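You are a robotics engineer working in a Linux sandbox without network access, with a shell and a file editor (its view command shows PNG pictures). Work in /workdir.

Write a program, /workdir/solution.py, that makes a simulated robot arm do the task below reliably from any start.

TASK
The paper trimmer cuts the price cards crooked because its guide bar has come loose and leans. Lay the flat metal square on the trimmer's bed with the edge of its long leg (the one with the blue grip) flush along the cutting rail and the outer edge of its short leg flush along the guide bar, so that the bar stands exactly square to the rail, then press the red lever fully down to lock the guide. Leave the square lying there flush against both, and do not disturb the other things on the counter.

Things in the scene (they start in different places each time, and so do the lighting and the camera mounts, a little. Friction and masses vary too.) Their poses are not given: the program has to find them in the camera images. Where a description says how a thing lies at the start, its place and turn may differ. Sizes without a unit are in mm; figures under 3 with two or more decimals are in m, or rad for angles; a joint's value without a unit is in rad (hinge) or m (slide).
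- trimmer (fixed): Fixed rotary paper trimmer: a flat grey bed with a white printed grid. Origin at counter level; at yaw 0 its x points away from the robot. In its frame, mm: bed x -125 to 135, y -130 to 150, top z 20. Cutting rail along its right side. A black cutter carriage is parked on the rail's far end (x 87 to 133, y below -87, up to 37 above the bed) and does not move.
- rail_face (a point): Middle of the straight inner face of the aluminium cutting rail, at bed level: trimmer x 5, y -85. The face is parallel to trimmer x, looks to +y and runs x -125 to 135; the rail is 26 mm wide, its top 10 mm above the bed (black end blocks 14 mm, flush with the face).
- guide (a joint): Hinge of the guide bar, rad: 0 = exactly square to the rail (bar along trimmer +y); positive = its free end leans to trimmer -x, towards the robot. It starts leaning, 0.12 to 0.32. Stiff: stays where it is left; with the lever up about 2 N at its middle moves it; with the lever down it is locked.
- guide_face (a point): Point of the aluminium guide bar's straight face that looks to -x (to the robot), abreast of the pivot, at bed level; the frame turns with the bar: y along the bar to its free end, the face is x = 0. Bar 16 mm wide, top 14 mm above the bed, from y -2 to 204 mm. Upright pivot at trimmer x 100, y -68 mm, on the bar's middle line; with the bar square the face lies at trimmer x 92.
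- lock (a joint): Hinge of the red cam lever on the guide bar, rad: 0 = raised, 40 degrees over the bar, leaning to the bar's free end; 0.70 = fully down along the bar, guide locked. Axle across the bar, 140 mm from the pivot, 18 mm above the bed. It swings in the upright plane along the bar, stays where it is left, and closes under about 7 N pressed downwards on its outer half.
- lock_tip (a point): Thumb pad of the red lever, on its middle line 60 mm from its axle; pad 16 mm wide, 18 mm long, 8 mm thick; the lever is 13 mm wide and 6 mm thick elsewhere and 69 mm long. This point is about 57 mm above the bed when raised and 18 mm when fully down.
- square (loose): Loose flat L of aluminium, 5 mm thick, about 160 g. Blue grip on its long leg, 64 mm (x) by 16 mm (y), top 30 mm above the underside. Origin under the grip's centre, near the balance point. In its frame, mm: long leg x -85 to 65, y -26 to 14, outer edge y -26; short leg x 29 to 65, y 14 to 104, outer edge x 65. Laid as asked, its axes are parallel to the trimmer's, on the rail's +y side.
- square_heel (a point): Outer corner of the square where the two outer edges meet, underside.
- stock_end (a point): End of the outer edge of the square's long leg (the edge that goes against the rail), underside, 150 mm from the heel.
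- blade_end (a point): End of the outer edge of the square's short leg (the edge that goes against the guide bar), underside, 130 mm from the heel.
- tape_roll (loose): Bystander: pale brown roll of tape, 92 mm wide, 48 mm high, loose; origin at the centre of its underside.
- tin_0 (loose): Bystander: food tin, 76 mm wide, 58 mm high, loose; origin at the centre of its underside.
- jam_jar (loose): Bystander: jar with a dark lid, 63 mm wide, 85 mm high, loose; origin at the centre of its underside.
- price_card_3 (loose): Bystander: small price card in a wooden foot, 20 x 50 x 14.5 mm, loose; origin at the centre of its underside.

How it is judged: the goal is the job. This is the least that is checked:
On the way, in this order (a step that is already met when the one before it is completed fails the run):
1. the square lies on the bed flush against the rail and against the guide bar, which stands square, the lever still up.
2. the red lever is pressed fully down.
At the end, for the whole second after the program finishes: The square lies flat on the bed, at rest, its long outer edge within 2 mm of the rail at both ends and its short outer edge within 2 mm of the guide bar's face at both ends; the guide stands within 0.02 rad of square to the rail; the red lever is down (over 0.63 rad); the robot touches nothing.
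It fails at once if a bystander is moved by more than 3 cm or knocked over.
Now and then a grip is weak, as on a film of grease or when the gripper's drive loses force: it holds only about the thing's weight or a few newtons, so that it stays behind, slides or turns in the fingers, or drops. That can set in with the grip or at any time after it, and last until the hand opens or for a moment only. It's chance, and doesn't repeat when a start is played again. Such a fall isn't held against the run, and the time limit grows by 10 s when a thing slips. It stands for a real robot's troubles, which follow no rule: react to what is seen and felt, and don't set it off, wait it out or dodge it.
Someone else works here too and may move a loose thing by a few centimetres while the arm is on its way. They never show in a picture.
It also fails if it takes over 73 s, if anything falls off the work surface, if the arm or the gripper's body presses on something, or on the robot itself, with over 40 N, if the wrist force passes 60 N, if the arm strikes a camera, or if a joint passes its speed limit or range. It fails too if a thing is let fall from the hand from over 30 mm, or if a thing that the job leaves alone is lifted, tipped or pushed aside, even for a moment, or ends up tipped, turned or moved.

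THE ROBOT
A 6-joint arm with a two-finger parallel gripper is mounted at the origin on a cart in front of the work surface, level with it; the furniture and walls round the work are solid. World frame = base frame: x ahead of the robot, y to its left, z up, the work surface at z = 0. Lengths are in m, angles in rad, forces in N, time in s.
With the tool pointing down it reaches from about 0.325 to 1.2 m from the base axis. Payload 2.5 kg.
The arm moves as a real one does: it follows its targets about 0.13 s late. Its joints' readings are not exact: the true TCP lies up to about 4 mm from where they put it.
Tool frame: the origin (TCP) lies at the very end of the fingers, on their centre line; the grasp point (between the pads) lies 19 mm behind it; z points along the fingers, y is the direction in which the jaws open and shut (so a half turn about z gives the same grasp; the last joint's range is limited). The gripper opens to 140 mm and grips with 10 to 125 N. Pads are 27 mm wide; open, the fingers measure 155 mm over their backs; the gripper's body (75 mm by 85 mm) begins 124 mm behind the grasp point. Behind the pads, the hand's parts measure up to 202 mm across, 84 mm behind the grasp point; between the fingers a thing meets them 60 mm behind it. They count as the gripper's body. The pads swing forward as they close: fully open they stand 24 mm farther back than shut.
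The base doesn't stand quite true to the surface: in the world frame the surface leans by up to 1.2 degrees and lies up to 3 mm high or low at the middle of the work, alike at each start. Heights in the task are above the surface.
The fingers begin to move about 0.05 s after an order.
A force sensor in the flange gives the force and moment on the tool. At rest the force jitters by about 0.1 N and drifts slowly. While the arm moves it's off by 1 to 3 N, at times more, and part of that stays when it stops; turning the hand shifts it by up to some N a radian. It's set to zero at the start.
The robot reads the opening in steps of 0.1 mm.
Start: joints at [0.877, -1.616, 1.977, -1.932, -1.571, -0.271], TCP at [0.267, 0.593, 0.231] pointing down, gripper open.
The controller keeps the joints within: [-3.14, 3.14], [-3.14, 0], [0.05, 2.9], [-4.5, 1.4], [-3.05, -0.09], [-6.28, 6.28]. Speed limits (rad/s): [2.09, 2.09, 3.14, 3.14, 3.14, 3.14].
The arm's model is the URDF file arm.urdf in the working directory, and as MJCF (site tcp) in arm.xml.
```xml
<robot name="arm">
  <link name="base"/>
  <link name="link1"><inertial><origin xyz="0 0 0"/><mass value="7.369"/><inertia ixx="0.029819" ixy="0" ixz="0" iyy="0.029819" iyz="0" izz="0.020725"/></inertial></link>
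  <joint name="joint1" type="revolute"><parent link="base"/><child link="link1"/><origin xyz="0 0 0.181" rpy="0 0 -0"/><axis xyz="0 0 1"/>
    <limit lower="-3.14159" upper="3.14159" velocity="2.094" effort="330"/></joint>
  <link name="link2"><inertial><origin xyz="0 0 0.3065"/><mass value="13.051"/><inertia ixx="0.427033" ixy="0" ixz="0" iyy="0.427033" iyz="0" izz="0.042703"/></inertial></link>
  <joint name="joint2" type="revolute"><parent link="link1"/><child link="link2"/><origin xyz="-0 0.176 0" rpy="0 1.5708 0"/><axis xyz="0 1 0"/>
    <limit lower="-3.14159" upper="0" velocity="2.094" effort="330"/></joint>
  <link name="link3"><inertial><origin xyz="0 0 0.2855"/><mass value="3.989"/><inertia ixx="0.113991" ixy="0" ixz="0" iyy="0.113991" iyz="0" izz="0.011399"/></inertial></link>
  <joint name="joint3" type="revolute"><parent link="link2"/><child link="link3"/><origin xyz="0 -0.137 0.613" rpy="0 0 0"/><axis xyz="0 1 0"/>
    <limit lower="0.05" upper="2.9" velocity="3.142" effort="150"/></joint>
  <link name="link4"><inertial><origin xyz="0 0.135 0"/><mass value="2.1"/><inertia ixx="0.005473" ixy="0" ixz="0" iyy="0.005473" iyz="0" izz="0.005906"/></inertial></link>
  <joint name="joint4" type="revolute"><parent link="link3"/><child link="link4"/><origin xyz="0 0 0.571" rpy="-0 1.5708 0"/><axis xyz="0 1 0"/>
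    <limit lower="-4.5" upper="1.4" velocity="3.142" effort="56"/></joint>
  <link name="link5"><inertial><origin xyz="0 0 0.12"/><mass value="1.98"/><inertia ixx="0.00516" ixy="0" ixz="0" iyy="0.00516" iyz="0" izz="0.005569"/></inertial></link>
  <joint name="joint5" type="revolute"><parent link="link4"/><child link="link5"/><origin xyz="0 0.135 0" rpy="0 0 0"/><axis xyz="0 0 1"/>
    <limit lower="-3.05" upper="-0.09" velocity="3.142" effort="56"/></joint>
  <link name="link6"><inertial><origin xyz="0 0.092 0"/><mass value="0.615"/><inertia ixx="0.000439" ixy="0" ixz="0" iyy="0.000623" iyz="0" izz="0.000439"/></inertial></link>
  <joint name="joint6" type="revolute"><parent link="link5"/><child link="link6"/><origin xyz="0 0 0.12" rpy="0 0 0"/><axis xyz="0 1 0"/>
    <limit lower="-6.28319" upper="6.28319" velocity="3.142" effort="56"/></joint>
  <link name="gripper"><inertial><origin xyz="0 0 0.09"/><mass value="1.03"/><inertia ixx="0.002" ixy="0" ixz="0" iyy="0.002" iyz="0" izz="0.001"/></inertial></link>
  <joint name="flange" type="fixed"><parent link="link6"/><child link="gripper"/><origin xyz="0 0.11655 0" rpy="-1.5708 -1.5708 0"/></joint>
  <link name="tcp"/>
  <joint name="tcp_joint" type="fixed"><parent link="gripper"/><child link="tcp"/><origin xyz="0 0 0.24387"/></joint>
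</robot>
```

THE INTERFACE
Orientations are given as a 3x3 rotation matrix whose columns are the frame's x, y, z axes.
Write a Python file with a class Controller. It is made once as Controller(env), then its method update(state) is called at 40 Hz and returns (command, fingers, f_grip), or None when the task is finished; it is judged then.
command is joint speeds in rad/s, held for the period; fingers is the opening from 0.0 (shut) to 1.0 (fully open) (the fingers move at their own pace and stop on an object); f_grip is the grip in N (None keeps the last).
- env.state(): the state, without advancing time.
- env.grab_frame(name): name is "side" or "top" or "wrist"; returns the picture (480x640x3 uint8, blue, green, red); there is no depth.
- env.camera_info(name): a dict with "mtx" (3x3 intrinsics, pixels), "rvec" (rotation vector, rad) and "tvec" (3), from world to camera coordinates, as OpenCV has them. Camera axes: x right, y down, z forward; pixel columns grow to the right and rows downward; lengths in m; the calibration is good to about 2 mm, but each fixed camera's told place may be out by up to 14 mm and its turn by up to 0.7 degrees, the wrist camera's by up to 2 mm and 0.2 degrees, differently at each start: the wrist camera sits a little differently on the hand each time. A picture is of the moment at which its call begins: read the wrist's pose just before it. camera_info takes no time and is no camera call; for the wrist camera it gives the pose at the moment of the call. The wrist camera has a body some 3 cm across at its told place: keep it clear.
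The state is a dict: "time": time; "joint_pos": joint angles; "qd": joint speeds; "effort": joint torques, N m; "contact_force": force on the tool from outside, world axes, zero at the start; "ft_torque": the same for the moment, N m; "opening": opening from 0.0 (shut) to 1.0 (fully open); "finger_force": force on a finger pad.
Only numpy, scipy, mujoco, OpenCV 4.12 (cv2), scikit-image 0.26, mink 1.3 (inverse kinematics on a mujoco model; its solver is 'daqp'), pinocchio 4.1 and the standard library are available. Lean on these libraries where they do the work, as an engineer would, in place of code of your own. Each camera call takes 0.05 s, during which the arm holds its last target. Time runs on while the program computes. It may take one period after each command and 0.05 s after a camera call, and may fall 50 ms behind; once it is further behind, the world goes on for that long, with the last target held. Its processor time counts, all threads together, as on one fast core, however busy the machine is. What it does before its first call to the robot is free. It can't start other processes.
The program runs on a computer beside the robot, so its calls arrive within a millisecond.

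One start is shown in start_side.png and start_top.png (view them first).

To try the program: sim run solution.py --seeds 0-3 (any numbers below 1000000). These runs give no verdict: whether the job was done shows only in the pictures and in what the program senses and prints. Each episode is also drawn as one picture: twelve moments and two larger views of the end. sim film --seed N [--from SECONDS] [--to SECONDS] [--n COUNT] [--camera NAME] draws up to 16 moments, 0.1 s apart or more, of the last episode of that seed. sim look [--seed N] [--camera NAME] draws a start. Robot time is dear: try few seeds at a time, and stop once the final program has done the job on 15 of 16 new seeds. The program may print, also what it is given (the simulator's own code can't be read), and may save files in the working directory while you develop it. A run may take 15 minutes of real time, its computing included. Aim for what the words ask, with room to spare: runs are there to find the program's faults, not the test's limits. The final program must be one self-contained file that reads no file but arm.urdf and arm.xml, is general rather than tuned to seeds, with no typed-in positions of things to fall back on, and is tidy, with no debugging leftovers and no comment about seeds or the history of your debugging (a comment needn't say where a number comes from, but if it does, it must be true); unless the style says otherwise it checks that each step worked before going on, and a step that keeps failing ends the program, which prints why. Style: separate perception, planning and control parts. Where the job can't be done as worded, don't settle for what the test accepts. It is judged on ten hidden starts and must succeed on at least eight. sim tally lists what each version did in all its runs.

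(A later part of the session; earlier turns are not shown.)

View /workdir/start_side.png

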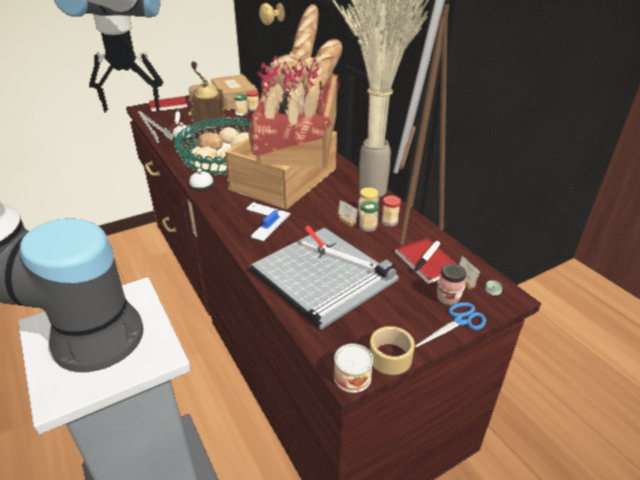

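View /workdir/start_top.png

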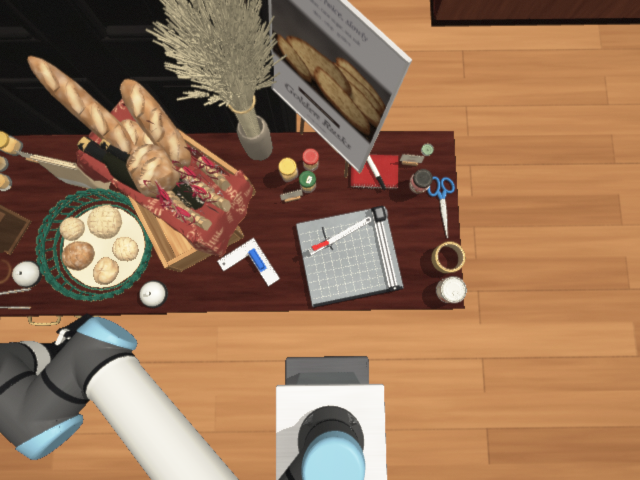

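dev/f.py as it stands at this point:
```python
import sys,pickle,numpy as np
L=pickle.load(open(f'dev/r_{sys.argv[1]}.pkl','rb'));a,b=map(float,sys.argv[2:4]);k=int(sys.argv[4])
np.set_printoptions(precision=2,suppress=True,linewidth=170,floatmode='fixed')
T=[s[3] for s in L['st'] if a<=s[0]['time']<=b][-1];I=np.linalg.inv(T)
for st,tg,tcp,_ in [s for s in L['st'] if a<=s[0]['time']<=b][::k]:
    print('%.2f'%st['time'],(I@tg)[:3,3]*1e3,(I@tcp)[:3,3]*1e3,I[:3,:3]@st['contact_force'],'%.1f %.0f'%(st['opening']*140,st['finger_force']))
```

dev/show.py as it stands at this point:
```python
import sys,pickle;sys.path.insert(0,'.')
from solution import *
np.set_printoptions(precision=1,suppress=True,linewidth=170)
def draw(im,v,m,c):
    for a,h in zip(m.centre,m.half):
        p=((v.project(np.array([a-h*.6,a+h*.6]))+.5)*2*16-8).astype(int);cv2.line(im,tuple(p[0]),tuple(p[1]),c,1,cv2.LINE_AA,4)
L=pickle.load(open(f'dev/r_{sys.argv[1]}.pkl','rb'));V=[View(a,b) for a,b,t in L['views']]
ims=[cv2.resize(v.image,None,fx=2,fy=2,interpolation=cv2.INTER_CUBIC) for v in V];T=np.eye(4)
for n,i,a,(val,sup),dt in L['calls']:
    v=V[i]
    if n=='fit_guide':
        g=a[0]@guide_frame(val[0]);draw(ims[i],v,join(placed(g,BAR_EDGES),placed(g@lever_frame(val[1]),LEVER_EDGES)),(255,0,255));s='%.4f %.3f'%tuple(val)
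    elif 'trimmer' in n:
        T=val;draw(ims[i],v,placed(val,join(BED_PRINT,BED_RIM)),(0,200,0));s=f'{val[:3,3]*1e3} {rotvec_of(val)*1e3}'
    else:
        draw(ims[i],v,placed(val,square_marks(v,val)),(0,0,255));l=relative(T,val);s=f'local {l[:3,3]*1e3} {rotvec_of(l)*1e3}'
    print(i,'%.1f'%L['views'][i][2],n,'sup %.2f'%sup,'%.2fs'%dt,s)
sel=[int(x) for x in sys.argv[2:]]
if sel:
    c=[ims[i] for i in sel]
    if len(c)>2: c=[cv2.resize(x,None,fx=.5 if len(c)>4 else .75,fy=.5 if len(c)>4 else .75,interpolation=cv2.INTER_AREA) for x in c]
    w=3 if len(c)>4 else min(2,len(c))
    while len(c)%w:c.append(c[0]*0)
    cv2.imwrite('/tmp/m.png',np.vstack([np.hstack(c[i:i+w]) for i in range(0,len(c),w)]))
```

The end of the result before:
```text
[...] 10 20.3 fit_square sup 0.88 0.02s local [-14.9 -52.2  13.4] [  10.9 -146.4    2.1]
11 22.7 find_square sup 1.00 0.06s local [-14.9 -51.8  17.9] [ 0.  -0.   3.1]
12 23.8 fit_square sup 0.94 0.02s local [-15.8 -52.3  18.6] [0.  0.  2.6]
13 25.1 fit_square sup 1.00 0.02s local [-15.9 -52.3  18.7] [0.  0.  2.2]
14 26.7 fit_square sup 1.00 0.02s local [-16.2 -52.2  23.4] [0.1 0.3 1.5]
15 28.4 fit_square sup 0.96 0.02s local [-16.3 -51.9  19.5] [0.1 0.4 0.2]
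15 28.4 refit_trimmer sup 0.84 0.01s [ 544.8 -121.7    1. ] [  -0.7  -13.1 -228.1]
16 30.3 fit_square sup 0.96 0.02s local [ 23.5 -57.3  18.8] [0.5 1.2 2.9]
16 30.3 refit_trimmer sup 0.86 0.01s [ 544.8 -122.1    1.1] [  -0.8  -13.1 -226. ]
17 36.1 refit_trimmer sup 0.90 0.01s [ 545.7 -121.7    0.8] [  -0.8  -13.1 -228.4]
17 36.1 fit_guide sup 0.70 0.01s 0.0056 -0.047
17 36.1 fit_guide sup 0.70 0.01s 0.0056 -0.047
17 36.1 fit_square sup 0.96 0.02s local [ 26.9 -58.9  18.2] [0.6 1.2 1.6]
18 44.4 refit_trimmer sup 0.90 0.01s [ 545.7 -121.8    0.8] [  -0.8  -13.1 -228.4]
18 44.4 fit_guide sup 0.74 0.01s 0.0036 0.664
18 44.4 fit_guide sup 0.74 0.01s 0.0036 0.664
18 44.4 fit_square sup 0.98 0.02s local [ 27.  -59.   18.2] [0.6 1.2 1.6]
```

```bash
cd /workdir; python3 dev/f.py 1 6.6 8.3 2; echo; python3 dev/f.py 1 18.8 20.8 2; echo; python3 dev/f.py 1 27.3 34.6 2; echo;python3 dev/f.py 1 38.5 42.8 2; python3 dev/show.py 1 10 16 17 18 >/dev/null
```

View /tmp/m.png

View /workdir/pics/film_5_0.png

```text
6.62 [-41.31 276.92  12.98] [-41.34 276.92  13.01] [1.01 0.10 1.98] 48.0 0
6.67 [-41.31 276.92  12.98] [-41.32 276.92  12.98] [1.28 0.25 2.06] 48.0 0
6.72 [-41.31 276.92  12.98] [-41.31 276.92  12.98] [1.66 0.17 1.99] 45.3 0
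6.78 [-41.31 276.92  12.98] [-41.31 276.92  12.98] [1.43 0.03 1.95] 42.3 0
6.83 [-41.31 276.92  12.98] [-41.31 276.92  12.98] [1.49 0.41 1.99] 39.3 0
6.88 [-41.31 276.92  12.98] [-41.31 276.92  12.98] [ 1.24 -0.03  1.77] 36.3 0
6.92 [-41.31 276.92  12.98] [-41.31 276.92  12.98] [1.22 0.52 1.59] 33.2 0
6.97 [-41.31 276.92  12.98] [-41.31 276.92  12.98] [1.29 0.37 1.83] 30.3 0
7.03 [-41.31 276.92  12.98] [-41.31 276.92  12.98] [1.47 0.37 1.64] 27.2 0
7.08 [-41.31 276.92  12.98] [-41.31 276.92  12.98] [1.38 0.29 1.82] 24.3 0
7.12 [-41.31 276.92  12.98] [-41.31 276.92  12.98] [ 1.29 -0.12  1.77] 21.3 0
7.17 [-41.31 276.92  12.98] [-41.32 276.93  12.98] [1.28 0.20 1.61] 18.3 0
7.22 [-41.31 276.92  12.98] [-41.34 276.95  12.97] [1.34 0.42 2.16] 15.6 9
7.28 [-41.31 276.92  12.98] [-41.18 276.95  13.10] [ 0.87 -0.00  6.05] 13.8 43
7.33 [-41.31 276.92  12.98] [-41.07 276.95  13.19] [1.11 0.11 5.59] 13.8 44
7.38 [-41.31 276.92  12.98] [-41.07 276.95  13.19] [1.44 0.13 5.29] 13.8 44
7.42 [-41.31 276.92  12.98] [-41.08 276.95  13.19] [1.01 0.12 4.54] 13.8 44
7.47 [-41.31 276.92  12.98] [-41.07 276.95  13.19] [2.28 0.46 0.16] 14.3 34
7.53 [-41.31 276.92  12.98] [-41.17 276.93  13.10] [2.36 0.79 1.69] 15.0 19
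7.58 [-41.31 276.92  12.98] [-41.19 276.93  13.08] [2.16 0.88 2.33] 15.2 17
7.62 [-41.31 276.92  12.98] [-41.19 276.93  13.07] [1.98 0.82 2.03] 15.2 17
7.67 [-41.31 276.92  13.45] [-41.19 276.93  13.07] [2.27 0.94 1.85] 15.2 16
7.72 [-41.31 276.92  14.82] [-41.21 276.92  13.10] [ 1.57  0.65 -0.30] 15.2 16
7.78 [-41.31 276.92  17.06] [-41.42 276.89  13.29] [ 1.87  1.26 -0.41] 15.2 16
7.83 [-41.31 276.92  20.06] [-41.50 276.88  14.11] [ 1.60  0.34 -0.52] 15.2 16
7.88 [-41.31 276.92  23.70] [-41.54 276.88  15.66] [ 1.81  0.74 -0.19] 15.2 15
7.92 [-41.31 276.92  27.83] [-41.55 276.88  17.97] [ 1.63  0.34 -0.73] 15.2 14
7.97 [-41.31 276.92  32.29] [-41.53 276.88  20.96] [ 1.10 -0.48 -0.23] 15.2 13
8.03 [-41.31 276.92  36.89] [-41.50 276.89  24.55] [ 1.31  0.35 -0.24] 15.2 11
8.07 [-41.31 276.92  41.44] [-41.47 276.90  28.58] [ 1.63  1.15 -0.41] 14.3 13
8.12 [-41.31 276.92  45.75] [-41.43 276.90  32.90] [0.77 0.21 1.61] 2.9 0
8.18 [-41.31 276.92  45.75] [-41.32 276.92  37.38] [0.85 0.17 2.19] 0.1 0
8.22 [-41.31 276.92  45.75] [-41.15 276.94  41.30] [ 0.74 -0.16  3.08] 4.0 0
8.28 [-41.31 276.92  45.75] [-41.03 276.96  43.71] [ 1.19 -0.01  2.13] 6.9 0

18.80 [-12.10 -50.12  39.32] [-12.42 -50.02  39.23] [ 5.80 -4.81 -1.34] 13.6 44
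18.85 [-12.10 -50.12  39.32] [-12.35 -50.02  39.17] [ 6.00 -5.01 -0.73] 13.6 44
18.90 [-12.10 -50.12  39.32] [-12.32 -50.02  39.15] [ 6.03 -5.00 -1.03] 13.6 44
18.95 [-12.10 -50.12  39.32] [-12.30 -50.03  39.14] [ 6.16 -4.92 -0.97] 13.6 44
19.00 [-12.10 -50.12  39.32] [-12.29 -50.03  39.14] [ 6.02 -5.45 -0.77] 13.6 44
19.05 [-12.10 -50.12  39.32] [-12.29 -50.04  39.14] [ 6.50 -5.09 -0.78] 13.6 44
19.10 [-12.10 -50.12  39.32] [-12.29 -50.04  39.14] [ 6.36 -4.94 -0.82] 13.6 44
19.15 [-12.10 -50.12  38.92] [-12.29 -50.04  39.14] [ 6.52 -4.96 -0.82] 13.6 44
19.20 [-12.10 -50.12  38.52] [-12.28 -50.04  39.09] [ 6.19 -5.03 -0.61] 13.6 44
19.25 [-12.10 -50.12  38.12] [-12.26 -50.05  38.91] [ 6.12 -4.61 -0.56] 13.6 44
19.30 [-12.10 -50.12  37.72] [-12.26 -50.05  38.62] [ 5.71 -4.97 -0.86] 13.6 44
19.35 [-12.10 -50.12  37.32] [-12.27 -50.05  38.27] [ 5.80 -5.27 -1.29] 13.6 44
19.40 [-12.10 -50.12  36.92] [-12.28 -50.04  37.89] [ 5.79 -5.77 -1.23] 13.6 44
19.45 [-12.10 -50.12  36.52] [-12.28 -50.04  37.49] [ 6.01 -5.02 -0.63] 13.6 44
19.50 [-12.10 -50.12  36.12] [-12.28 -50.04  37.10] [ 6.27 -4.83 -0.63] 13.6 44
19.55 [-12.10 -50.12  35.72] [-12.28 -50.04  36.70] [ 6.59 -4.59 -0.69] 13.6 44
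19.60 [-12.10 -50.12  35.32] [-12.28 -50.04  36.30] [ 6.98 -4.09 -0.31] 13.6 44
19.65 [-12.10 -50.12  34.92] [-12.28 -50.04  35.90] [ 6.59 -4.14  0.23] 13.6 44
19.70 [-12.10 -50.12  34.52] [-12.28 -50.04  35.50] [ 6.72 -4.59 -0.26] 13.6 44
19.75 [-12.10 -50.12  34.12] [-12.28 -50.04  35.10] [ 6.40 -4.64  0.03] 13.6 44
19.80 [-12.10 -50.12  33.72] [-12.28 -50.04  34.70] [ 6.52 -4.19  0.19] 13.6 44
19.85 [-12.10 -50.12  33.32] [-12.28 -50.04  34.30] [ 6.26 -4.94 -0.24] 13.6 44
19.90 [-12.10 -50.12  32.92] [-12.28 -50.04  33.90] [ 3.17 -3.91  8.32] 13.6 45
19.95 [-12.10 -50.12  34.71] [-12.09 -50.12  33.68] [ 4.92 -4.39  7.82] 13.6 45
20.00 [-12.10 -50.12  34.71] [-11.91 -50.20  33.76] [ 6.40 -4.41 -0.07] 13.6 44
20.05 [-12.10 -50.12  34.71] [-12.19 -50.09  33.90] [ 6.08 -4.54 -0.22] 13.6 44
20.10 [-12.10 -50.12  34.71] [-12.26 -50.05  34.17] [ 6.29 -4.43  0.11] 13.6 44
20.15 [-12.10 -50.12  34.71] [-12.24 -50.06  34.39] [ 6.75 -4.45  0.11] 13.6 44
20.20 [-12.10 -50.12  34.71] [-12.26 -50.05  34.47] [ 6.70 -4.43  0.04] 13.6 44
20.25 [-12.10 -50.12  34.71] [-12.27 -50.04  34.51] [ 6.35 -4.25 -0.13] 13.6 44
20.35 [-12.10 -50.12  34.71] [-12.28 -50.04  34.53] [ 6.46 -4.30 -0.21] 13.6 44
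20.40 [-12.10 -50.12  34.71] [-12.28 -50.04  34.54] [ 6.19 -4.56 -0.24] 13.6 44
20.45 [-12.10 -50.12  34.71] [-12.28 -50.04  34.54] [ 6.53 -4.41 -0.12] 13.6 44
20.50 [-12.10 -50.12  33.71] [-12.28 -50.04  34.54] [ 6.68 -4.39 -0.05] 13.6 44
20.55 [-12.10 -50.12  32.71] [-12.26 -50.05  34.42] [ 6.66 -4.72 -0.20] 13.6 44
20.60 [-12.10 -50.12  31.71] [-12.23 -50.06  33.96] [ 2.29 -3.13 15.58] 13.6 45
20.65 [-12.10 -50.12  33.65] [-11.86 -50.20  33.58] [ 4.74 -3.34 14.36] 13.6 45
20.70 [-12.10 -50.12  33.65] [-11.47 -50.38  33.66] [ 8.21 -4.62  4.13] 13.6 44
20.75 [-12.10 -50.12  33.65] [-11.72 -50.29  33.62] [ 6.46 -4.50  1.64] 16.3 0
20.80 [-12.10 -50.12  33.65] [-12.03 -50.15  33.51] [ 6.71 -4.60  1.96] 19.3 0

27.30 [-12.02 -49.60  38.26] [-12.20 -49.51  38.49] [ 6.64 -5.23 -1.08] 13.8 44
27.35 [-12.02 -49.60  37.86] [-12.19 -49.51  38.44] [ 6.69 -5.43 -1.11] 13.8 44
27.40 [-12.02 -49.60  37.46] [-12.18 -49.52  38.26] [ 6.92 -5.08 -0.76] 13.8 44
27.45 [-12.02 -49.60  37.06] [-12.19 -49.52  37.97] [ 6.63 -5.09 -0.39] 13.8 44
27.50 [-12.02 -49.60  36.66] [-12.19 -49.52  37.61] [ 6.49 -4.51 -0.39] 13.8 44
27.55 [-12.02 -49.60  36.26] [-12.20 -49.52  37.23] [ 6.14 -4.79 -0.33] 13.8 44
27.60 [-12.02 -49.60  35.86] [-12.20 -49.52  36.84] [ 6.19 -4.74 -0.21] 13.8 44
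27.65 [-12.02 -49.60  35.46] [-12.20 -49.52  36.45] [ 6.10 -4.90 -0.58] 13.8 44
27.70 [-12.02 -49.60  35.06] [-12.21 -49.51  36.05] [ 6.29 -5.02 -0.65] 13.8 44
27.75 [-12.02 -49.60  34.66] [-12.21 -49.51  35.65] [ 6.10 -5.27 -0.46] 13.8 44
27.80 [-12.02 -49.60  34.26] [-12.21 -49.51  35.25] [ 5.92 -5.25 -0.27] 13.8 44
27.85 [-12.02 -49.60  33.86] [-12.21 -49.51  34.85] [ 5.36 -5.11 -0.24] 13.8 44
27.90 [-12.02 -49.60  33.46] [-12.21 -49.52  34.45] [ 5.82 -4.95 -0.30] 13.8 44
27.95 [-12.02 -49.60  33.06] [-12.21 -49.51  34.05] [ 5.93 -5.46  0.07] 13.8 44
28.00 [-12.02 -49.60  32.66] [-12.21 -49.51  33.65] [ 5.64 -5.10 -0.14] 13.8 44
28.05 [-12.02 -49.60  32.26] [-12.21 -49.51  33.25] [ 4.57 -4.40  7.43] 13.8 44
28.10 [-12.02 -49.60  34.14] [-11.91 -49.64  33.12] [ 5.03 -4.18  8.98] 13.8 45
28.15 [-12.02 -49.60  34.14] [-11.75 -49.70  33.20] [ 6.50 -4.78 -1.27] 13.8 44
28.20 [-12.02 -49.60  34.14] [-12.08 -49.57  33.32] [ 6.05 -4.92 -1.08] 13.8 44
28.25 [-12.02 -49.60  34.14] [-12.18 -49.53  33.59] [ 6.33 -5.08 -1.01] 13.8 44
28.30 [-12.02 -49.60  34.14] [-12.16 -49.54  33.81] [ 6.19 -4.68 -0.55] 13.8 44
28.35 [-12.02 -49.60  34.14] [-12.18 -49.53  33.90] [ 6.34 -5.21 -0.67] 13.8 44
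28.40 [-12.02 -49.60  34.14] [-12.19 -49.52  33.94] [ 6.40 -4.92 -0.49] 13.8 44
28.50 [-12.03 -49.81  34.13] [-12.20 -49.52  33.96] [ 6.49 -5.20 -0.64] 13.8 44
28.55 [-12.08 -51.30  34.08] [-12.21 -49.55  33.97] [ 6.63 -4.60 -0.85] 13.8 44
28.60 [-12.15 -53.42  34.01] [-12.23 -49.82  33.95] [ 6.86 -3.84 -0.95] 13.8 44
28.65 [-12.20 -54.91  33.96] [-12.27 -50.65  33.92] [ 7.65 -3.95 -0.18] 13.8 44
28.70 [-12.16 -55.12  33.96] [-12.31 -52.00  33.87] [ 6.65 -4.46 -0.32] 13.8 44
28.75 [-11.79 -55.12  33.96] [-12.33 -53.33  33.84] [ 6.06 -4.72 -0.31] 13.8 44
28.80 [-11.05 -55.13  33.96] [-12.28 -54.19  33.82] [ 6.33 -4.32 -0.36] 13.8 44
28.85 [ -9.96 -55.13  33.96] [-12.07 -54.64  33.80] [ 5.97 -4.11 -0.90] 13.8 44
28.90 [ -8.54 -55.13  33.96] [-11.59 -54.79  33.78] [ 5.85 -5.15 -0.09] 13.8 44
28.95 [ -6.81 -55.14  33.96] [-10.80 -54.93  33.77] [ 6.27 -4.82 -0.27] 13.8 44
29.00 [ -4.81 -55.14  33.96] [ -9.66 -54.98  33.77] [ 6.71 -5.03 -0.06] 13.8 44
29.05 [ -2.57 -55.14  33.96] [ -8.22 -55.01  33.78] [ 5.84 -4.78 -0.80] 13.8 44
29.10 [ -0.14 -55.15  33.96] [ -6.50 -55.03  33.73] [ 6.34 -5.57 -0.12] 13.8 44
29.15 [  2.44 -55.15  33.96] [ -4.50 -55.04  33.75] [ 6.55 -5.79 -0.71] 13.8 44
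29.20 [  5.13 -55.16  33.96] [ -2.27 -55.06  33.77] [ 4.41 -5.47 -0.44] 13.8 44
29.25 [  7.86 -55.17  33.96] [ -0.00 -55.04  33.68] [ 4.10 -5.27 -0.82] 13.8 44
29.30 [ 10.59 -55.17  33.96] [  2.48 -55.02  33.64] [ 4.37 -5.19 -0.64] 13.8 44
29.35 [ 13.27 -55.18  33.96] [  5.10 -55.02  33.63] [ 4.26 -4.69  0.79] 13.8 44
29.40 [ 15.86 -55.18  33.96] [  7.78 -55.02  33.62] [ 4.21 -5.15 -0.80] 13.8 44
29.45 [ 18.29 -55.19  33.96] [ 10.46 -55.03  33.62] [ 4.37 -4.88 -0.62] 13.8 44
29.50 [ 20.53 -55.19  33.96] [ 13.08 -55.03  33.62] [ 3.82 -4.45 -0.04] 13.8 44
29.55 [ 22.53 -55.20  33.96] [ 15.59 -55.03  33.62] [ 3.52 -4.07 -0.81] 13.8 44
29.60 [ 24.26 -55.20  33.96] [ 17.96 -55.04  33.62] [ 4.05 -4.99 -1.50] 13.8 44
29.65 [ 25.68 -55.20  33.96] [ 20.14 -55.05  33.67] [ 5.07 -4.67 -1.74] 13.8 44
29.70 [ 26.77 -55.21  33.96] [ 22.07 -55.05  33.65] [ 5.62 -4.63 -1.54] 13.8 44
29.75 [ 27.51 -55.21  33.96] [ 23.73 -55.04  33.63] [ 4.78 -3.73 -0.35] 13.8 44
29.80 [ 27.88 -55.21  33.96] [ 25.08 -55.05  33.62] [ 4.24 -3.90 -0.15] 13.8 44
29.85 [ 27.93 -55.21  33.96] [ 26.11 -55.05  33.62] [ 4.98 -3.73 -0.63] 13.8 44
29.90 [ 27.93 -55.21  33.96] [ 26.79 -55.04  33.61] [ 4.04 -3.82 -0.73] 13.8 44
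29.95 [ 27.93 -55.21  33.96] [ 27.17 -55.04  33.61] [ 4.06 -4.16 -0.46] 13.8 44
30.00 [ 27.93 -55.21  33.96] [ 27.36 -55.03  33.60] [ 4.11 -4.13 -0.36] 13.8 44
30.05 [ 27.93 -55.21  33.96] [ 27.44 -55.02  33.60] [ 4.30 -3.85 -0.31] 13.8 44
30.10 [ 27.93 -55.21  33.96] [ 27.49 -55.02  33.60] [ 4.41 -4.39  0.03] 13.8 44
30.15 [ 27.93 -55.21  33.96] [ 27.50 -55.01  33.60] [ 4.18 -4.52  0.02] 13.8 44
30.20 [ 27.93 -55.21  33.96] [ 27.51 -55.01  33.60] [ 4.29 -4.21 -0.35] 13.8 44
30.25 [ 27.93 -55.21  33.96] [ 27.52 -55.02  33.60] [ 4.22 -4.26 -0.32] 13.8 44
30.30 [ 27.93 -55.21  33.96] [ 27.52 -55.02  33.60] [ 4.29 -4.29 -0.17] 13.8 44
30.40 [ 27.96 -55.24  33.94] [ 27.52 -55.02  33.60] [ 4.34 -4.16  0.04] 13.8 44
30.45 [ 28.19 -55.44  33.85] [ 27.52 -55.02  33.60] [ 4.20 -4.21 -0.04] 13.8 44
30.50 [ 28.51 -55.72  33.71] [ 27.56 -55.07  33.58] [ 4.43 -4.07 -0.07] 13.8 44
30.55 [ 28.73 -55.92  33.61] [ 27.68 -55.20  33.52] [ 4.40 -4.93 -0.15] 13.8 44
30.60 [ 28.77 -55.95  33.60] [ 27.89 -55.39  33.44] [ 4.85 -4.57  0.32] 13.8 44
30.65 [ 28.77 -55.95  33.60] [ 28.10 -55.55  33.36] [ 4.58 -4.14  0.16] 13.8 44
30.70 [ 28.77 -55.95  33.60] [ 28.24 -55.66  33.32] [ 4.37 -4.09  0.57] 13.8 44
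30.75 [ 28.77 -55.95  33.60] [ 28.33 -55.73  33.30] [ 4.01 -4.07  0.91] 13.8 44
30.80 [ 28.77 -55.95  33.60] [ 28.37 -55.75  33.30] [ 4.18 -4.23  0.50] 13.8 44
30.85 [ 28.77 -55.95  33.60] [ 28.39 -55.77  33.29] [ 4.52 -3.93  1.00] 13.8 44
30.90 [ 28.77 -55.95  33.60] [ 28.40 -55.77  33.29] [ 4.34 -4.15  1.03] 13.8 44
30.95 [ 28.77 -55.95  33.60] [ 28.40 -55.77  33.29] [ 4.12 -4.21  1.27] 13.8 44
31.00 [ 28.77 -55.95  33.60] [ 28.40 -55.77  33.29] [ 4.14 -4.39  1.24] 13.8 44
31.05 [ 28.77 -55.95  33.60] [ 28.40 -55.78  33.29] [ 3.97 -3.92  0.92] 13.8 44
31.10 [ 28.77 -55.95  33.60] [ 28.40 -55.78  33.29] [ 4.10 -4.06  1.43] 13.8 44
31.15 [ 28.77 -55.95  33.60] [ 28.40 -55.77  33.29] [ 4.26 -4.30  1.24] 13.8 44
31.20 [ 28.77 -55.95  33.60] [ 28.40 -55.77  33.29] [ 4.33 -4.05  1.12] 13.8 44
31.25 [ 28.77 -56.10  33.60] [ 28.40 -55.77  33.29] [ 4.59 -4.04  0.65] 13.8 44
31.30 [ 28.76 -56.25  33.60] [ 28.40 -55.79  33.29] [ 4.26 -4.04  1.29] 13.8 44
31.35 [ 28.76 -56.40  33.60] [ 28.41 -55.86  33.29] [ 4.43 -4.09  0.85] 13.8 44
31.40 [ 28.76 -56.55  33.60] [ 28.41 -55.97  33.30] [ 4.49 -4.07  0.95] 13.8 44
31.45 [ 28.76 -56.70  33.60] [ 28.41 -56.10  33.30] [ 4.67 -4.22  0.98] 13.8 44
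31.50 [ 28.76 -56.85  33.60] [ 28.41 -56.25  33.30] [ 4.55 -4.14  0.80] 13.8 44
31.55 [ 28.76 -57.00  33.60] [ 28.41 -56.39  33.30] [ 4.49 -4.37  0.96] 13.8 44
31.60 [ 28.76 -57.15  33.60] [ 28.41 -56.54  33.30] [ 4.53 -3.83  0.82] 13.8 44
31.65 [ 28.76 -57.30  33.60] [ 28.41 -56.65  33.29] [ 4.56 -3.22  1.23] 13.8 44
31.70 [ 28.76 -57.45  33.60] [ 28.42 -56.75  33.29] [ 4.90 -1.99  1.30] 13.8 44
31.75 [ 28.76 -57.60  33.60] [ 28.43 -56.85  33.29] [ 4.49 -1.12  1.59] 13.8 44
31.80 [ 28.76 -57.75  33.60] [ 28.43 -56.94  33.29] [ 4.91 -0.90  2.23] 13.8 44
31.85 [ 28.76 -57.03  33.60] [ 28.43 -57.03  33.28] [4.92 0.77 2.51] 13.8 44
31.90 [ 28.76 -56.83  33.60] [ 28.44 -57.05  33.28] [ 5.23 -1.64  1.02] 13.8 44
31.95 [ 28.76 -56.83  33.60] [ 28.44 -56.90  33.29] [ 5.49 -3.54  0.10] 13.8 44
32.00 [ 28.76 -56.83  33.60] [ 28.44 -56.84  33.30] [ 6.20 -4.15 -0.03] 13.8 44
32.05 [ 28.76 -56.83  33.60] [ 28.48 -56.79  33.34] [ 5.98 -4.70  0.15] 13.8 44
32.10 [ 28.76 -56.83  33.60] [ 28.50 -56.76  33.36] [ 6.16 -4.68 -0.07] 13.8 44
32.15 [ 28.76 -56.83  33.60] [ 28.51 -56.74  33.37] [ 6.38 -4.73  0.39] 13.8 44
32.20 [ 28.76 -56.83  33.60] [ 28.52 -56.73  33.38] [ 6.25 -4.63  0.22] 13.8 44
32.25 [ 28.76 -56.83  33.60] [ 28.52 -56.72  33.38] [ 6.31 -4.53  0.05] 13.8 44
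32.30 [ 28.76 -56.83  33.60] [ 28.52 -56.72  33.38] [ 6.49 -4.60  0.38] 13.8 44
32.35 [ 28.76 -56.83  33.60] [ 28.52 -56.72  33.38] [ 5.73 -4.41 -0.00] 13.8 44
32.40 [ 28.76 -56.83  33.60] [ 28.52 -56.72  33.38] [ 6.03 -4.25  0.06] 13.8 44
32.45 [ 28.76 -56.83  33.60] [ 28.52 -56.72  33.38] [ 6.38 -4.61 -0.15] 13.8 44
32.50 [ 28.76 -56.83  33.60] [ 28.52 -56.72  33.38] [ 5.97 -4.26  0.34] 13.8 44
32.55 [ 28.91 -56.83  33.60] [ 28.52 -56.72  33.38] [ 6.15 -4.71  0.16] 13.8 44
32.60 [ 29.06 -56.83  33.60] [ 28.54 -56.72  33.37] [ 5.61 -4.65  0.57] 13.8 44
32.65 [ 29.21 -56.83  33.60] [ 28.59 -56.71  33.36] [ 5.57 -4.86  0.63] 13.8 44
32.70 [ 29.36 -56.83  33.60] [ 28.65 -56.69  33.33] [ 4.65 -4.36  1.20] 13.8 44
32.75 [ 29.51 -56.83  33.60] [ 28.74 -56.67  33.29] [ 4.69 -4.47  1.61] 13.8 44
32.80 [ 29.66 -56.83  33.60] [ 28.87 -56.67  33.29] [ 4.29 -4.52  1.12] 13.8 44
32.85 [ 29.81 -56.83  33.60] [ 29.01 -56.67  33.29] [ 3.48 -4.81  1.36] 13.8 44
32.90 [ 29.96 -56.83  33.60] [ 29.16 -56.67  33.29] [ 3.53 -4.34  1.53] 13.8 44
32.95 [ 30.11 -56.83  33.60] [ 29.31 -56.66  33.29] [ 3.99 -4.52  1.15] 13.8 44
33.00 [ 30.26 -56.83  33.60] [ 29.46 -56.66  33.28] [ 3.79 -4.41  1.92] 13.8 44
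33.05 [ 30.41 -56.83  33.60] [ 29.61 -56.65  33.28] [ 3.75 -4.16  1.78] 13.8 44
33.10 [ 30.56 -56.83  33.60] [ 29.75 -56.65  33.28] [ 3.63 -4.06  2.00] 13.8 44
33.15 [ 30.71 -56.83  33.60] [ 29.90 -56.65  33.28] [ 4.06 -3.93  1.49] 13.8 44
33.20 [ 30.86 -56.83  33.60] [ 30.05 -56.64  33.28] [ 3.96 -4.31  1.56] 13.8 44
33.25 [ 31.01 -56.83  33.60] [ 30.20 -56.64  33.28] [ 4.06 -3.91  1.46] 13.8 44
33.30 [ 31.16 -56.83  33.60] [ 30.35 -56.64  33.28] [ 4.18 -3.87  1.14] 13.8 44
33.35 [ 31.31 -56.84  33.60] [ 30.50 -56.63  33.28] [ 4.65 -3.78  1.20] 13.8 44
33.40 [ 31.46 -56.84  33.60] [ 30.65 -56.63  33.27] [ 4.24 -3.43  1.26] 13.8 44
33.45 [ 31.61 -56.84  33.60] [ 30.80 -56.63  33.27] [ 1.65 -3.43  2.78] 13.8 44
33.50 [ 31.76 -56.84  33.60] [ 30.86 -56.62  33.22] [-0.66 -3.41  4.74] 13.8 44
33.55 [ 30.77 -56.83  33.60] [ 30.88 -56.61  33.15] [-0.98 -3.28  4.79] 13.8 45
33.60 [ 30.77 -56.83  33.60] [ 30.80 -56.67  33.16] [ 5.25 -4.35  0.78] 13.8 44
33.65 [ 30.77 -56.83  33.60] [ 30.75 -56.70  33.29] [ 5.87 -4.33 -0.17] 13.8 44
33.70 [ 30.77 -56.83  33.60] [ 30.67 -56.72  33.35] [ 6.46 -4.48  0.03] 13.8 44
33.75 [ 30.77 -56.83  33.60] [ 30.62 -56.74  33.39] [ 6.47 -4.75 -0.25] 13.8 44
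33.80 [ 30.77 -56.83  33.60] [ 30.60 -56.75  33.41] [ 6.52 -4.48 -0.32] 13.8 44
33.85 [ 30.77 -56.83  33.60] [ 30.59 -56.75  33.42] [ 6.17 -4.76 -0.28] 13.8 44
33.90 [ 30.77 -56.83  33.50] [ 30.59 -56.75  33.42] [ 6.53 -4.66 -0.20] 13.8 44
33.95 [ 30.77 -56.83  33.30] [ 30.58 -56.76  33.42] [ 6.19 -4.66 -0.05] 13.8 44
34.00 [ 30.77 -56.83  33.10] [ 30.59 -56.76  33.36] [ 6.70 -4.85 -0.02] 13.8 44
34.05 [ 30.77 -56.83  32.90] [ 30.59 -56.76  33.24] [ 5.74 -4.65  0.68] 13.8 44
34.10 [ 30.77 -56.83  32.70] [ 30.61 -56.77  33.10] [ 2.56 -3.61  6.42] 13.8 45
34.15 [ 30.77 -56.83  33.15] [ 30.71 -56.79  33.04] [-0.79 -2.27 12.21] 13.8 45
34.20 [ 30.77 -56.83  33.15] [ 30.75 -56.80  33.05] [ 3.08 -3.30  5.60] 13.8 45
34.25 [ 30.77 -56.83  33.15] [ 30.73 -56.79  33.07] [ 6.29 -5.03  0.30] 15.2 18
34.30 [ 30.77 -56.83  33.15] [ 30.67 -56.78  33.03] [ 6.51 -4.72  1.82] 17.9 0
34.35 [ 30.77 -56.83  33.15] [ 30.74 -56.81  33.10] [ 7.08 -4.70  1.75] 20.8 0
34.40 [ 30.77 -56.83  33.15] [ 30.76 -56.83  33.14] [ 6.97 -4.69  1.51] 23.8 0
34.45 [ 30.77 -56.83  33.15] [ 30.77 -56.83  33.15] [ 6.57 -5.00  1.74] 26.7 0
34.50 [ 30.77 -56.83  33.15] [ 30.77 -56.83  33.15] [ 6.75 -4.83  2.00] 29.7 0
34.55 [ 30.77 -56.83  33.15] [ 30.77 -56.83  33.15] [ 6.87 -4.87  1.71] 30.0 0
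34.60 [ 30.77 -56.83  33.15] [ 30.77 -56.83  33.15] [ 6.68 -4.76  1.78] 30.0 0

38.50 [110.87 119.86  90.12] [110.89 119.86  92.51] [ 6.17 -4.61  3.17] 0.0 0
38.55 [110.87 119.86  89.92] [110.88 119.86  91.59] [ 5.75 -3.51  5.68] 0.0 1
38.60 [110.87 119.92  89.86] [110.99 119.91  91.00] [ 4.65 -2.38  6.56] 0.0 2
38.65 [110.87 120.07  89.69] [111.06 120.01  90.63] [ 4.81 -1.38  6.95] 0.0 2
38.70 [110.86 120.33  89.42] [111.13 120.11  90.43] [ 5.13 -1.38  7.42] 0.0 2
38.75 [110.86 120.69  89.03] [111.17 120.22  90.26] [ 5.36 -1.23  7.26] 0.0 2
38.80 [110.86 121.14  88.53] [111.20 120.43  90.04] [ 5.27 -1.63  7.44] 0.0 2
38.85 [110.86 121.68  87.92] [111.20 120.72  89.72] [ 5.23 -2.00  7.16] 0.0 2
38.90 [110.85 122.30  87.21] [111.20 121.09  89.32] [ 5.61 -1.65  7.80] 0.0 2
38.95 [110.85 122.99  86.38] [111.20 121.55  88.80] [ 5.68 -0.58  7.56] 0.0 2
39.00 [110.85 123.74  85.46] [111.20 122.10  88.18] [ 4.61 -1.30  8.00] 0.0 2
39.05 [110.84 124.53  84.44] [111.19 122.72  87.45] [ 4.88 -1.19  8.23] 0.0 2
39.10 [110.84 125.37  83.32] [111.19 123.41  86.61] [ 4.23 -0.04  8.21] 0.0 2
39.15 [110.83 126.23  82.11] [111.18 124.15  85.67] [ 4.74 -0.29  7.20] 0.0 2
39.20 [110.83 127.11  80.82] [111.17 124.95  84.64] [ 4.59 -1.29  6.55] 0.0 2
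39.25 [110.82 127.99  79.45] [111.16 125.78  83.50] [ 4.73 -1.78  7.30] 0.0 2
39.30 [110.82 128.86  78.02] [111.15 126.63  82.28] [ 5.25 -1.77  6.92] 0.0 2
39.35 [110.81 129.71  76.53] [111.14 127.50  80.98] [ 4.74 -0.65  6.71] 0.0 2
39.40 [110.81 130.54  75.00] [111.13 128.37  79.61] [ 6.05 -1.54  7.40] 0.0 2
39.45 [110.80 131.34  73.43] [111.12 129.23  78.16] [ 5.32 -2.06  7.25] 0.0 2
39.50 [110.80 132.09  71.84] [111.11 130.08  76.67] [ 4.87 -1.13  6.60] 0.0 2
39.55 [110.79 132.79  70.24] [111.09 130.91  75.13] [ 5.84 -1.41  5.77] 0.0 1
39.60 [110.79 133.45  68.65] [111.07 131.66  73.56] [ 5.68 -1.24  6.56] 0.0 1
39.65 [110.79 134.04  67.09] [111.06 132.38  71.96] [ 5.49 -1.49  6.33] 0.0 1
39.70 [110.78 134.58  65.55] [111.05 133.07  70.37] [ 6.57 -2.17  6.10] 0.0 1
39.75 [110.78 135.07  64.07] [111.03 133.69  68.78] [ 6.18 -2.13  6.22] 0.0 1
39.80 [110.78 135.49  62.65] [111.04 134.28  67.24] [ 5.62 -1.78  6.21] 0.0 2
39.85 [110.78 135.87  61.30] [111.05 134.82  65.74] [ 5.62 -1.31  6.69] 0.0 2
39.90 [110.78 136.19  60.05] [111.05 135.31  64.29] [ 5.98 -1.29  6.68] 0.0 2
39.95 [110.77 136.46  58.89] [111.06 135.74  62.90] [ 5.75 -1.24  6.36] 0.0 2
40.00 [110.77 136.69  57.84] [111.06 136.11  61.58] [ 6.08 -1.18  6.38] 0.0 2
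40.05 [110.77 136.87  56.92] [111.05 136.44  60.35] [ 5.23 -1.00  6.24] 0.0 2
40.10 [110.77 137.02  56.12] [111.05 136.72  59.22] [ 4.85 -1.88  6.31] 0.0 2
40.15 [110.77 137.14  55.45] [111.05 136.94  58.19] [ 5.15 -1.48  6.35] 0.0 2
40.20 [110.77 137.23  54.93] [111.04 137.13  57.29] [ 5.74 -1.19  6.77] 0.0 2
40.25 [110.77 137.29  54.56] [111.04 137.28  56.51] [ 5.55 -2.19  6.64] 0.0 2
40.30 [110.77 137.32  54.33] [111.04 137.39  55.86] [ 6.38 -1.46  6.69] 0.0 2
40.35 [110.77 137.33  54.25] [111.11 137.47  55.42] [ 5.70 -1.72  6.35] 0.0 2
40.40 [110.77 137.33  54.13] [111.05 137.53  55.01] [ 7.02 -2.26  5.96] 0.0 1
40.45 [110.77 137.33  53.88] [111.05 137.52  54.79] [ 6.68 -2.02  6.17] 0.0 1
40.50 [110.77 137.33  53.63] [111.12 137.51  54.65] [ 6.53 -1.84  6.77] 0.0 2
40.55 [110.77 137.33  53.38] [111.16 137.53  54.48] [ 6.46 -1.59  6.80] 0.0 2
40.60 [110.77 137.33  53.13] [111.13 137.55  54.24] [ 5.24 -0.36  6.86] 0.0 2
40.65 [110.77 137.33  52.88] [111.05 137.58  53.93] [ 6.75 -1.52  6.68] 0.0 1
40.70 [110.77 137.33  52.63] [111.10 137.55  53.72] [ 7.01 -1.25  6.95] 0.0 2
40.75 [110.77 137.33  52.38] [111.16 137.57  53.53] [ 6.08 -1.24  7.09] 0.0 2
40.80 [110.77 137.33  52.13] [111.13 137.58  53.26] [ 4.93 -0.80  6.84] 0.0 2
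40.85 [110.77 137.33  51.88] [111.05 137.59  52.93] [ 6.44 -1.91  5.61] 0.0 1
40.90 [110.77 137.33  51.63] [111.10 137.52  52.72] [ 6.58 -1.68  6.87] 0.0 1
40.95 [110.77 137.33  51.38] [111.16 137.53  52.53] [ 5.20 -1.89  6.78] 0.0 1
41.00 [110.77 137.33  51.13] [111.13 137.54  52.26] [ 4.43 -1.42  6.92] 0.0 2
41.05 [110.77 137.33  50.88] [111.04 137.57  51.93] [ 6.80 -2.44  5.92] 0.0 1
41.10 [110.77 137.33  50.63] [111.10 137.53  51.72] [ 6.55 -1.92  6.63] 0.0 1
41.15 [110.77 137.33  50.38] [111.16 137.54  51.52] [ 5.85 -1.67  6.97] 0.0 1
41.20 [110.77 137.33  50.13] [111.13 137.55  51.25] [ 5.22 -1.07  6.34] 0.0 2
41.25 [110.77 137.33  49.88] [111.04 137.57  50.92] [ 7.30 -2.23  5.24] 0.0 1
41.30 [110.77 137.33  49.63] [111.11 137.53  50.73] [ 7.37 -1.73  6.10] 0.0 2
41.35 [110.77 137.33  49.38] [111.17 137.54  50.53] [ 6.51 -1.75  5.68] 0.0 1
41.40 [110.77 137.33  49.13] [111.11 137.56  50.23] [ 6.02 -1.99  6.16] 0.0 1
41.45 [110.77 137.33  48.88] [111.05 137.57  49.93] [ 7.72 -2.24  5.96] 0.0 1
41.50 [110.77 137.33  48.63] [111.12 137.53  49.73] [ 6.74 -1.48  6.08] 0.0 2
41.55 [110.77 137.33  48.38] [111.17 137.55  49.54] [ 5.02 -1.18  6.16] -0.0 1
41.60 [110.77 137.33  48.13] [111.08 137.56  49.20] [ 6.66 -1.28  5.64] -0.0 1
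41.65 [110.77 137.33  47.88] [111.07 137.56  48.95] [ 6.70 -1.39  6.63] -0.0 2
41.70 [110.77 137.33  47.63] [111.20 137.56  48.82] [ 6.20 -0.88  8.45] -0.0 3
41.75 [110.77 137.33  47.38] [111.29 137.57  48.67] [ 5.12 -0.69 10.11] -0.0 4
41.80 [110.77 137.33  47.13] [111.37 137.58  48.53] [ 4.56 -1.23 12.36] -0.0 5
41.85 [110.77 137.33  46.88] [111.45 137.59  48.39] [ 3.01 -1.01 13.65] -0.0 5
41.90 [110.77 137.33  46.63] [111.54 137.60  48.25] [ 2.73 -1.16 15.96] -0.0 6
41.95 [110.77 137.33  46.38] [111.61 137.61  48.11] [ 1.87 -1.18 17.86] -0.0 7
42.00 [110.77 137.33  46.13] [111.71 137.61  47.99] [ 8.40 -1.74 15.08] -0.0 6
42.05 [110.77 137.33  45.88] [112.05 137.55  48.02] [ 8.54 -1.43 14.73] -0.0 6
42.10 [110.77 137.33  45.63] [112.25 137.54  47.94] [ 8.11 -1.42 16.43] -0.0 7
42.15 [110.77 137.33  45.38] [112.36 137.54  47.81] [ 6.94 -1.04 18.51] -0.0 8
42.20 [110.77 137.33  45.13] [112.46 137.55  47.67] [ 5.86 -0.71 20.05] -0.0 9
42.25 [110.77 137.33  44.88] [112.54 137.56  47.54] [ 5.35 -1.06 22.23] -0.0 10
42.30 [110.77 137.33  47.64] [112.63 137.57  47.41] [ 5.22 -1.33 21.20] -0.0 10
42.35 [110.77 137.33  48.94] [112.51 137.57  47.66] [ 8.50 -2.23 13.40] -0.0 5
42.40 [110.77 137.33  51.49] [112.22 137.53  48.27] [ 4.25 -1.06  8.68] -0.0 3
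42.45 [110.77 137.33  55.18] [111.52 137.57  48.87] [ 6.07 -5.11  2.28] 0.0 0
42.50 [110.77 137.33  59.84] [110.90 137.43  50.20] [ 5.97 -5.64  2.27] 0.0 0
42.55 [110.77 137.33  65.27] [110.69 137.35  52.80] [ 5.68 -5.01  2.97] 0.0 0
42.60 [110.77 137.33  71.23] [110.65 137.32  56.50] [ 6.40 -5.41  1.86] 0.0 0
42.65 [110.77 137.33  77.47] [110.67 137.31  61.10] [ 6.82 -5.32  2.30] 0.0 0
42.70 [110.77 137.33  83.71] [110.71 137.31  66.42] [ 6.95 -4.83  2.58] 0.0 0
42.75 [110.77 137.33  89.67] [110.76 137.31  72.21] [ 6.01 -5.04  2.90] 0.0 0
42.80 [110.77 137.33  95.10] [110.82 137.31  78.23] [ 5.61 -4.15  3.24] 0.0 0
```

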